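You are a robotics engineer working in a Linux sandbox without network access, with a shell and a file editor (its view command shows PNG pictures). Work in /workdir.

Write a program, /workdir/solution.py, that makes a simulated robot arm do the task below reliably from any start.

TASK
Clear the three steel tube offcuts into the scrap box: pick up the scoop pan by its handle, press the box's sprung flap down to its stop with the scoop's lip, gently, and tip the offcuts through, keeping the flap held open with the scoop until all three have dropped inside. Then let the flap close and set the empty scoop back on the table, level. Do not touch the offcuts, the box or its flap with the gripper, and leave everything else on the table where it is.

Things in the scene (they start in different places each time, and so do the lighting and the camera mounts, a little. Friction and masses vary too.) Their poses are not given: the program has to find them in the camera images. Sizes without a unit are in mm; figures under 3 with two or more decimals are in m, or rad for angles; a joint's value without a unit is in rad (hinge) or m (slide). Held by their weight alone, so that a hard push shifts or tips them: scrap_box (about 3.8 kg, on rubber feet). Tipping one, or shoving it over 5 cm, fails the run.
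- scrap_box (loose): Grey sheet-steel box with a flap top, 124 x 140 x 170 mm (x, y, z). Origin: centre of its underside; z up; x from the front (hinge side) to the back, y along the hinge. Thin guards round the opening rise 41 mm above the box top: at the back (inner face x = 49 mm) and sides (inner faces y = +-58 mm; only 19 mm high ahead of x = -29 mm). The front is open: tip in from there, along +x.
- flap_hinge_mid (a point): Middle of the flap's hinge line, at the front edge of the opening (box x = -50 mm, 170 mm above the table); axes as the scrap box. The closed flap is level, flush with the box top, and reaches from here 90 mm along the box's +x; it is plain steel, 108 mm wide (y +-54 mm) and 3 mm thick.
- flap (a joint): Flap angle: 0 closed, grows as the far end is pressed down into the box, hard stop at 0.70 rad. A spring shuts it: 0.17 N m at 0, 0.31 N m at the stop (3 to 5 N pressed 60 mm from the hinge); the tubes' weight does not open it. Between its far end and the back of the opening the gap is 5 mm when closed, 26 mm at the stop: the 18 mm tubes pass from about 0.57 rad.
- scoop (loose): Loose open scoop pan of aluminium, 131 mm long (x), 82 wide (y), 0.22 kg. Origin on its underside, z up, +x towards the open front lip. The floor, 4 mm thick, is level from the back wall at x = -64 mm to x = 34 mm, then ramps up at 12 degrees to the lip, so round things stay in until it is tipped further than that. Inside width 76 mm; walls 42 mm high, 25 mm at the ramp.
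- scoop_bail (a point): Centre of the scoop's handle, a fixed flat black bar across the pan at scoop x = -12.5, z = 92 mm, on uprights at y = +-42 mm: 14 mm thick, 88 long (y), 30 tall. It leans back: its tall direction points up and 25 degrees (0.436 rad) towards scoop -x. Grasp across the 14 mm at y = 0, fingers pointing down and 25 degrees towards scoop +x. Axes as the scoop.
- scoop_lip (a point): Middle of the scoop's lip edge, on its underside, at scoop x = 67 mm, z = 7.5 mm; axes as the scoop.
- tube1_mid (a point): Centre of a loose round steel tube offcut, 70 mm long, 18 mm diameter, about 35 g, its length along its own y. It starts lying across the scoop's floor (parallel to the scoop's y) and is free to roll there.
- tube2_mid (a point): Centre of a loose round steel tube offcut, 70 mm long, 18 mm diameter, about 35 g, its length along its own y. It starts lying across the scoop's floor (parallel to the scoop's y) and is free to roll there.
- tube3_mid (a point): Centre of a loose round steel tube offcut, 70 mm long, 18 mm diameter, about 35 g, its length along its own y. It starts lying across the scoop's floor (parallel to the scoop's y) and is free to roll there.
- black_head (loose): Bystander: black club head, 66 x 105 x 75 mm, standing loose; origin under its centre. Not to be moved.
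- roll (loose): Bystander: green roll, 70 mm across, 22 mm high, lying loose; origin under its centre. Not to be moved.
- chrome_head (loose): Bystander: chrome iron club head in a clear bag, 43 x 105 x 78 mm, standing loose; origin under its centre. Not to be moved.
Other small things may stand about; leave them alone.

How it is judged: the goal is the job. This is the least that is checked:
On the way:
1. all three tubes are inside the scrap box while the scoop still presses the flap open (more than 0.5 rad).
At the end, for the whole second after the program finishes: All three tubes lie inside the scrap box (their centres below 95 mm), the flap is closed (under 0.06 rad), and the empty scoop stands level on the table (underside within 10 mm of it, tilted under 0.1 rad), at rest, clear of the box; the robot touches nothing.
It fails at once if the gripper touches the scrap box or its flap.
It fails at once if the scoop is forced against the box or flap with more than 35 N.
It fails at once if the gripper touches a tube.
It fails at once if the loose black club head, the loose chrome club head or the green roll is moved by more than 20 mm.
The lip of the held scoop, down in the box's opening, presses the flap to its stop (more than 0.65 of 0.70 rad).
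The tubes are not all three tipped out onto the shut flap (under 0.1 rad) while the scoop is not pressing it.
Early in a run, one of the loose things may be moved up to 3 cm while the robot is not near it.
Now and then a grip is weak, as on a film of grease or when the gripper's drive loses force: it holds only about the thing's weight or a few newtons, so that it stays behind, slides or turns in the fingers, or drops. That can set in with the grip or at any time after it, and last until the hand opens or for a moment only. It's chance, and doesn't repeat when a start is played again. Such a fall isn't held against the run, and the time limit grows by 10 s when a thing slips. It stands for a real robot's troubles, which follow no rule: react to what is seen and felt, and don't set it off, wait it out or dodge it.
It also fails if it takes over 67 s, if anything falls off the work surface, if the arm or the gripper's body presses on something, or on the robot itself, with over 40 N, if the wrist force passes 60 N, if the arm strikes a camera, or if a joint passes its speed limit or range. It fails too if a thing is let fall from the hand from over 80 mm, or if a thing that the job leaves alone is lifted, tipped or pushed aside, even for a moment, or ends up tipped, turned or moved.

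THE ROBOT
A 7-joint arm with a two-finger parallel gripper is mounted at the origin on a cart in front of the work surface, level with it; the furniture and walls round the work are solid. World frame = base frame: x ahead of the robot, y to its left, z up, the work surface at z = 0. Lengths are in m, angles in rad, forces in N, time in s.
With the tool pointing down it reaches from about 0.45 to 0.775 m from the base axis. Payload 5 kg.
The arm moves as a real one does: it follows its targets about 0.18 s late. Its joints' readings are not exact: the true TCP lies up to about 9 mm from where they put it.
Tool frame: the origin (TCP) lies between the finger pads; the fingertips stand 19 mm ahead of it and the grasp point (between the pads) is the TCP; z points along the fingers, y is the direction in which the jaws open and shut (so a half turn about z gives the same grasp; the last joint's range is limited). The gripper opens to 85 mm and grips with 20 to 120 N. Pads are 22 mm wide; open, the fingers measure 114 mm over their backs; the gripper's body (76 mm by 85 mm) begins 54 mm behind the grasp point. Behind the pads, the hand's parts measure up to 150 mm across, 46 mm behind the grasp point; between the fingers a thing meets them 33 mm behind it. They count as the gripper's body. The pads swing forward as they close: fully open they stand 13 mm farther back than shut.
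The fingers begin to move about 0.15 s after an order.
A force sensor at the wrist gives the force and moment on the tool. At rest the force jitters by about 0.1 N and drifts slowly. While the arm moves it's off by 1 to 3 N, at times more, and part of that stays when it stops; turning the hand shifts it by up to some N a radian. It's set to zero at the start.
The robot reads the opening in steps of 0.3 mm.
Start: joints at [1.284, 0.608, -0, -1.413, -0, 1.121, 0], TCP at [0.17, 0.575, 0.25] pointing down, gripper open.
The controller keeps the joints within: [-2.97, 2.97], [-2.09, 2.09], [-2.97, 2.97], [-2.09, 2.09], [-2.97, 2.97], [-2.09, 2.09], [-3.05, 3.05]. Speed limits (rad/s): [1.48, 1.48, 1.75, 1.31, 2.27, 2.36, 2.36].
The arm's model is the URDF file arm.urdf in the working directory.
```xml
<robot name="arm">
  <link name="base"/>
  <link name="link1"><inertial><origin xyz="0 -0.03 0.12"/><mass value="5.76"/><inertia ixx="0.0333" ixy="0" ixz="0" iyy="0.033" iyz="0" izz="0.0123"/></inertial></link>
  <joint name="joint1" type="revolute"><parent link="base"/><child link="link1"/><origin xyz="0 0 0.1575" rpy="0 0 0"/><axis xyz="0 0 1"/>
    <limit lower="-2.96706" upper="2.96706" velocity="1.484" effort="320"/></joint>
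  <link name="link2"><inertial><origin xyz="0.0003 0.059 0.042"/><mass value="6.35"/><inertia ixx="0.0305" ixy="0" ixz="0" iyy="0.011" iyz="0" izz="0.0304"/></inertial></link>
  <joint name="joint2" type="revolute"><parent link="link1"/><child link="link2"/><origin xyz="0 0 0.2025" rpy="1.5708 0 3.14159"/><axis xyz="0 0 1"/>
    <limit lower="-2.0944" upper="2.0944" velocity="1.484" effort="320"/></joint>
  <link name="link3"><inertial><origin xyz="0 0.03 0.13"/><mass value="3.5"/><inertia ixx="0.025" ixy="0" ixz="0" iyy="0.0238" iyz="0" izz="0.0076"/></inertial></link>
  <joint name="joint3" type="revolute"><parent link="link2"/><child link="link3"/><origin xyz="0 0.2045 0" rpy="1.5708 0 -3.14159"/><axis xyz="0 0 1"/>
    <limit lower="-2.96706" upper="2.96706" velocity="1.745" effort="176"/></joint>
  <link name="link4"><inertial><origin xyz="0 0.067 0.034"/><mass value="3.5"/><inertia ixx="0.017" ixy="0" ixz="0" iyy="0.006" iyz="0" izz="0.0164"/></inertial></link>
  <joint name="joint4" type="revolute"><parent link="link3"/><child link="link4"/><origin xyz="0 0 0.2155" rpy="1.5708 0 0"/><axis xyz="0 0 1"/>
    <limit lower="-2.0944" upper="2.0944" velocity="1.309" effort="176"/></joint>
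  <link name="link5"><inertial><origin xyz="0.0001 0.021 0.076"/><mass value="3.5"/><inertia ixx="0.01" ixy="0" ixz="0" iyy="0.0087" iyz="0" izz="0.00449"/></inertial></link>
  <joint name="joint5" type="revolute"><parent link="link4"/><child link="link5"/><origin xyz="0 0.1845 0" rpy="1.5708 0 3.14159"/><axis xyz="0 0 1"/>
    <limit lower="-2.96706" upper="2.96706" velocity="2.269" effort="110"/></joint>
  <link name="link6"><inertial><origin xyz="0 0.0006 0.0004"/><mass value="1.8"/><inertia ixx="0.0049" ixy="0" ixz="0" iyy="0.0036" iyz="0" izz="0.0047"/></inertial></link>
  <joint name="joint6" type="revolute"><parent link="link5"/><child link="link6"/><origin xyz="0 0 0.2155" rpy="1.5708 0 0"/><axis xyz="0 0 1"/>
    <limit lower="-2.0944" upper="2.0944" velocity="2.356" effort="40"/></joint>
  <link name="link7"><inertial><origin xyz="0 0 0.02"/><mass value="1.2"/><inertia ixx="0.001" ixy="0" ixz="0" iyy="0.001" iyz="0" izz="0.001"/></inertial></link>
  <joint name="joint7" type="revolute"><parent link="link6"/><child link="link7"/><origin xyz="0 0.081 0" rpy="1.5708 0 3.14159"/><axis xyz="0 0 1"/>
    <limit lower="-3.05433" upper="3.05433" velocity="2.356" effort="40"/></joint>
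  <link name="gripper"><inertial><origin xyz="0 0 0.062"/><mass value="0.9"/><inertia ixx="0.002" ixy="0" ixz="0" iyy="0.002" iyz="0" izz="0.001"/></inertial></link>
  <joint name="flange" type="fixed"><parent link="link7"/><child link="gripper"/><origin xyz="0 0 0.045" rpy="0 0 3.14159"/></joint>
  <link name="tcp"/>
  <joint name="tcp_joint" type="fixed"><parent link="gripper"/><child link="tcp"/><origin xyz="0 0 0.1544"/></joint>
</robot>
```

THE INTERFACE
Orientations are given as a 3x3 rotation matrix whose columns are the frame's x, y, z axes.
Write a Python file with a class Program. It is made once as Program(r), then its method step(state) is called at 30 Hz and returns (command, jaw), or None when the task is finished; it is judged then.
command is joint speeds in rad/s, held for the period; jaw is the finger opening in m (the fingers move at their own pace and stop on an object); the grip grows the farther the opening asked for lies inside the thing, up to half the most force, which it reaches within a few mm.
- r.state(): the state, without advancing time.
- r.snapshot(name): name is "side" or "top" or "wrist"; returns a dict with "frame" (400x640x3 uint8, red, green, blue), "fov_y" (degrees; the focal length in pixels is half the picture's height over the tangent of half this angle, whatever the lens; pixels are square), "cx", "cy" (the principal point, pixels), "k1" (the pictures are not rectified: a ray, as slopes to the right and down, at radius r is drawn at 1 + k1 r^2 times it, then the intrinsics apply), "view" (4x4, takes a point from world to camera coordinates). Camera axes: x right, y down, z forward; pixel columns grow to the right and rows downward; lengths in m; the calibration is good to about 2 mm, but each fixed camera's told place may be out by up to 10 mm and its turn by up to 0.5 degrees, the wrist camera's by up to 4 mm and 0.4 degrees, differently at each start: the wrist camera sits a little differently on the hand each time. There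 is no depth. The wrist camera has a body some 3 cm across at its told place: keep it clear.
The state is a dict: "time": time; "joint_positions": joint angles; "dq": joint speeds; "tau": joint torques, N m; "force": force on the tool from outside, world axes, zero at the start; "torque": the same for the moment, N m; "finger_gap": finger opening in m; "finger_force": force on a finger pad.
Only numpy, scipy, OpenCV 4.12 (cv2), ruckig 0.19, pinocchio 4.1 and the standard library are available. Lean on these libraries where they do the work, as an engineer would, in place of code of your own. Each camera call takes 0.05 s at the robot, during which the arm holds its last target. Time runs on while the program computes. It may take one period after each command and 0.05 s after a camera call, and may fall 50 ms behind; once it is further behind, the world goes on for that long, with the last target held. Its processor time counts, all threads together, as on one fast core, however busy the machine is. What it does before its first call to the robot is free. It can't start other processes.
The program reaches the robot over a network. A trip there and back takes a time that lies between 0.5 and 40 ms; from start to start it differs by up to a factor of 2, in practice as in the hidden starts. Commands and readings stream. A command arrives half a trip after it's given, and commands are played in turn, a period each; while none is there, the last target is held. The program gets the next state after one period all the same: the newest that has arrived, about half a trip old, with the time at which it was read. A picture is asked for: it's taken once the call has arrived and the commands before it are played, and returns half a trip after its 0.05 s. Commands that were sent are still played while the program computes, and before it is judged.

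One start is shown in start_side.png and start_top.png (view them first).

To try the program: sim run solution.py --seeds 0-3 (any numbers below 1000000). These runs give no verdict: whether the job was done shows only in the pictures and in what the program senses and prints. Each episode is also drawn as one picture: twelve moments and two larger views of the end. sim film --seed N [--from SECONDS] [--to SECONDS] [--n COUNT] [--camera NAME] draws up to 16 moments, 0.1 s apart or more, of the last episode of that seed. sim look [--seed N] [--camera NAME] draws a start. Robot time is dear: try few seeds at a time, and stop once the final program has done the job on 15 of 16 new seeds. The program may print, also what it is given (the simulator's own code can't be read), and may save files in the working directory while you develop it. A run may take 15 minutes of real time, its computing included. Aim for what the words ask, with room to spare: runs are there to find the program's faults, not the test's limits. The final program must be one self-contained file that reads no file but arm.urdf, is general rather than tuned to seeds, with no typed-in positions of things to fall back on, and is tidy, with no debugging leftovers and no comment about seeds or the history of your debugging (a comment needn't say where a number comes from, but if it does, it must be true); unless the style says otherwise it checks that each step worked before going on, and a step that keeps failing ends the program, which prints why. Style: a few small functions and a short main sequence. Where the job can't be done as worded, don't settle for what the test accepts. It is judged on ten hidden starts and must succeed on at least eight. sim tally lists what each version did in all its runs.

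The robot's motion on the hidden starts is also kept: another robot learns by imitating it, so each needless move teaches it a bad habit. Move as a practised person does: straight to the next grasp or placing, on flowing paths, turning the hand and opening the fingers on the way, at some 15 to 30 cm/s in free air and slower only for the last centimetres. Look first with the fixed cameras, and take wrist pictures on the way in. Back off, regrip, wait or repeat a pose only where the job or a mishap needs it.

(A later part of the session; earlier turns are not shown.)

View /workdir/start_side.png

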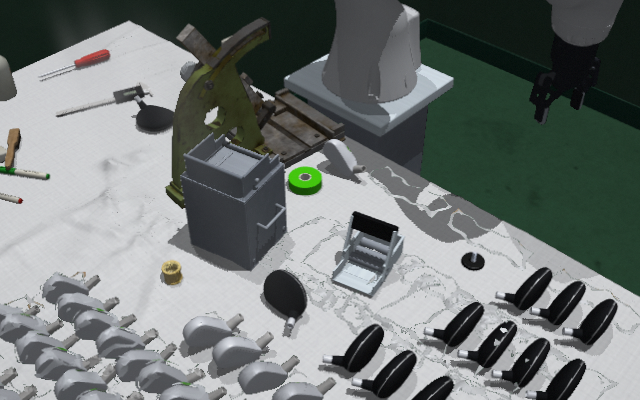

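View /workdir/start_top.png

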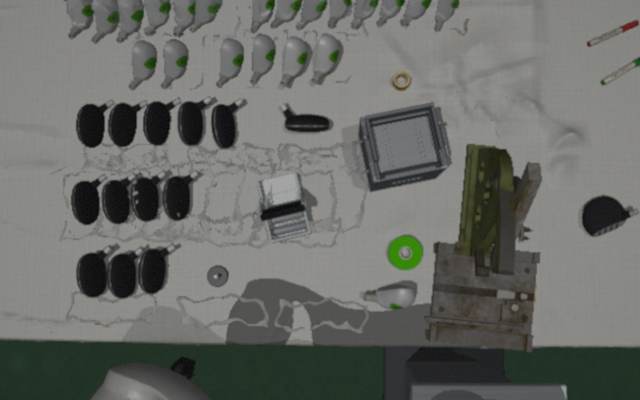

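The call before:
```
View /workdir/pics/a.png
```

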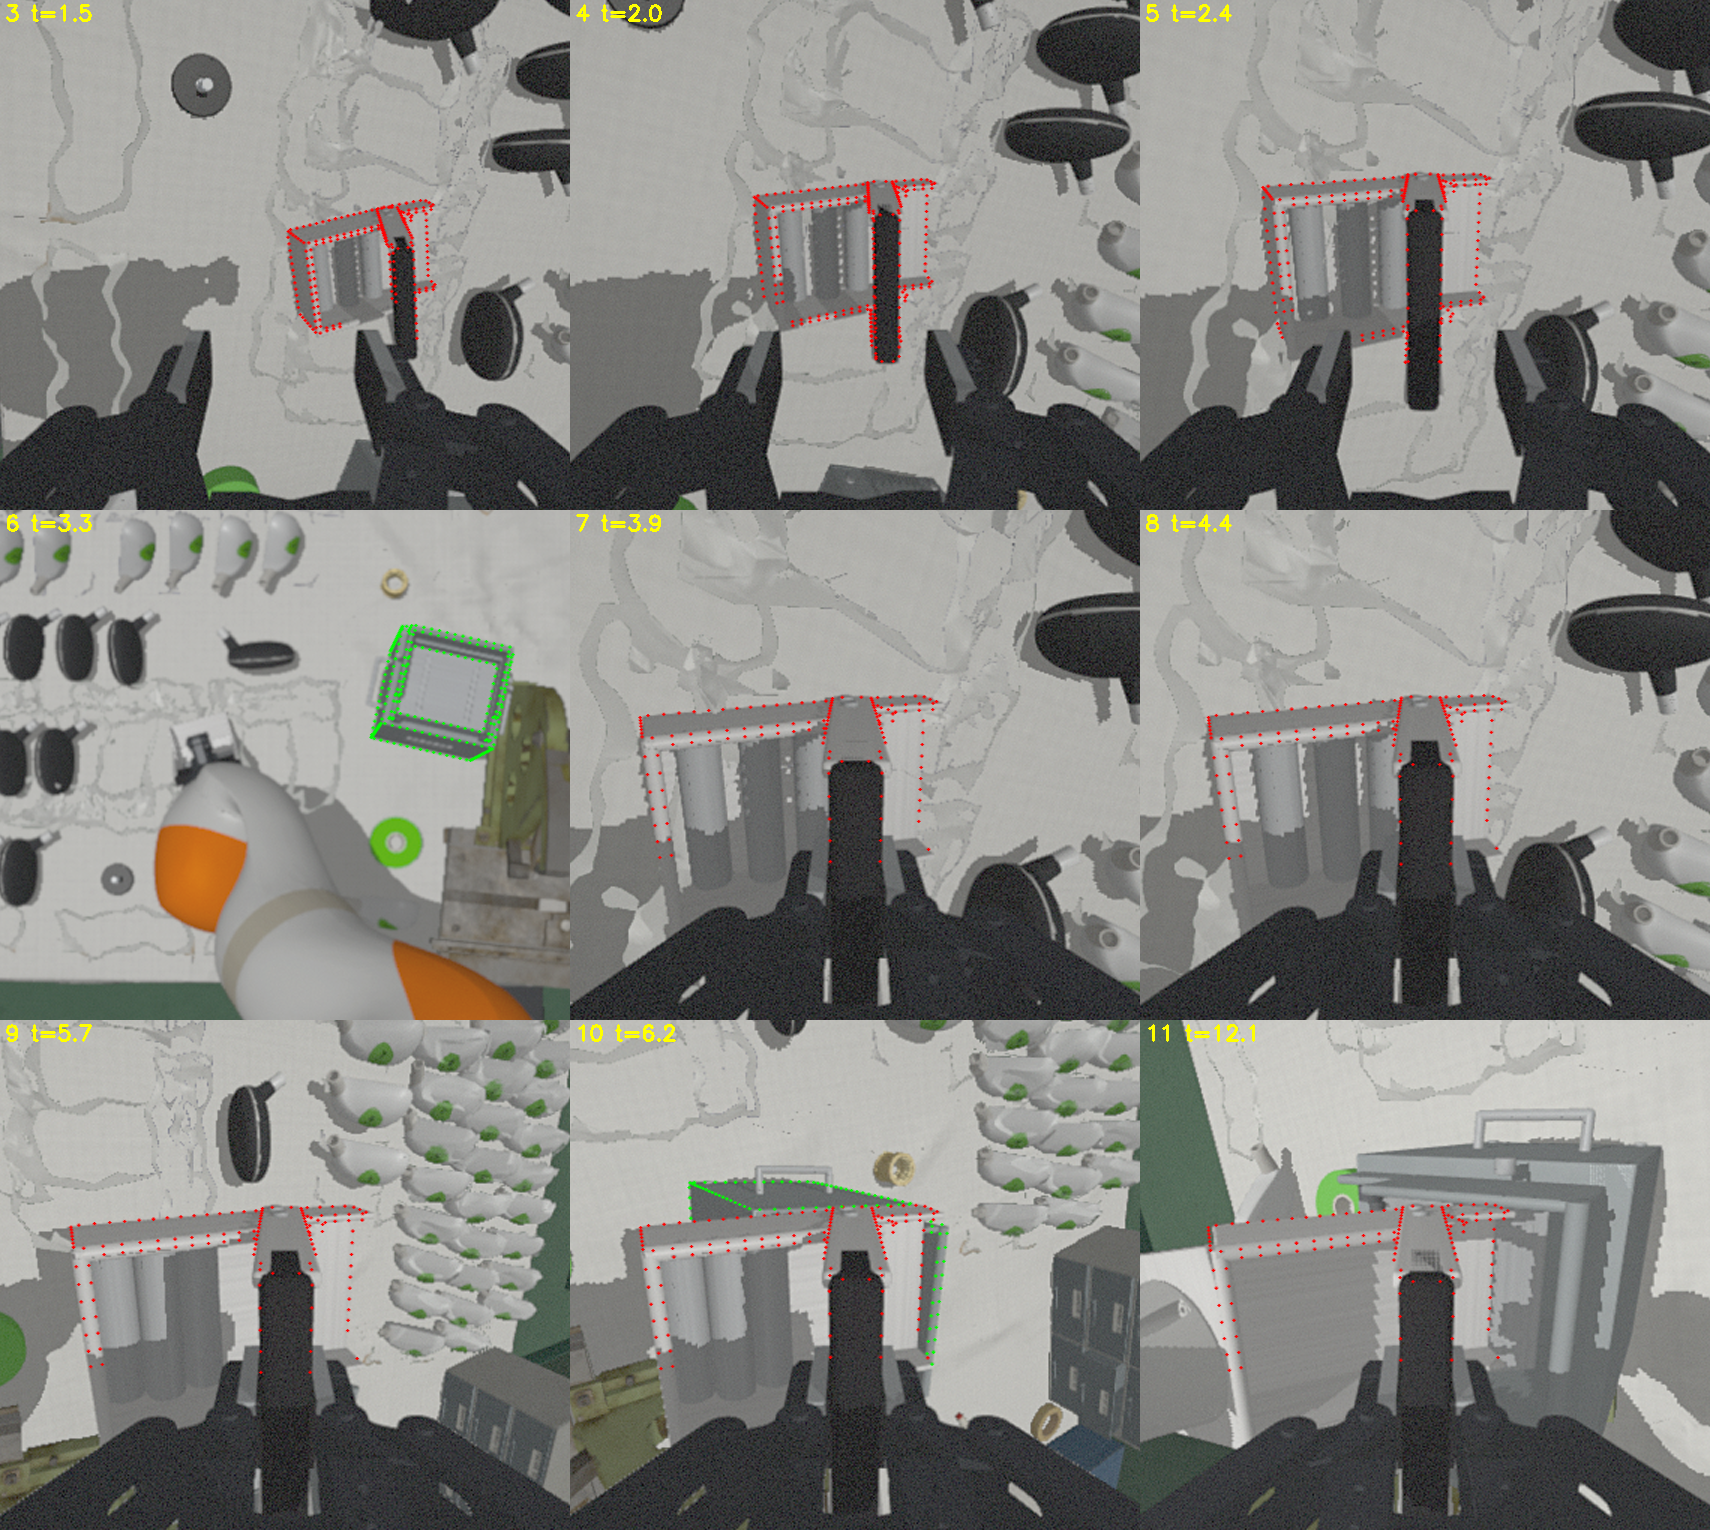

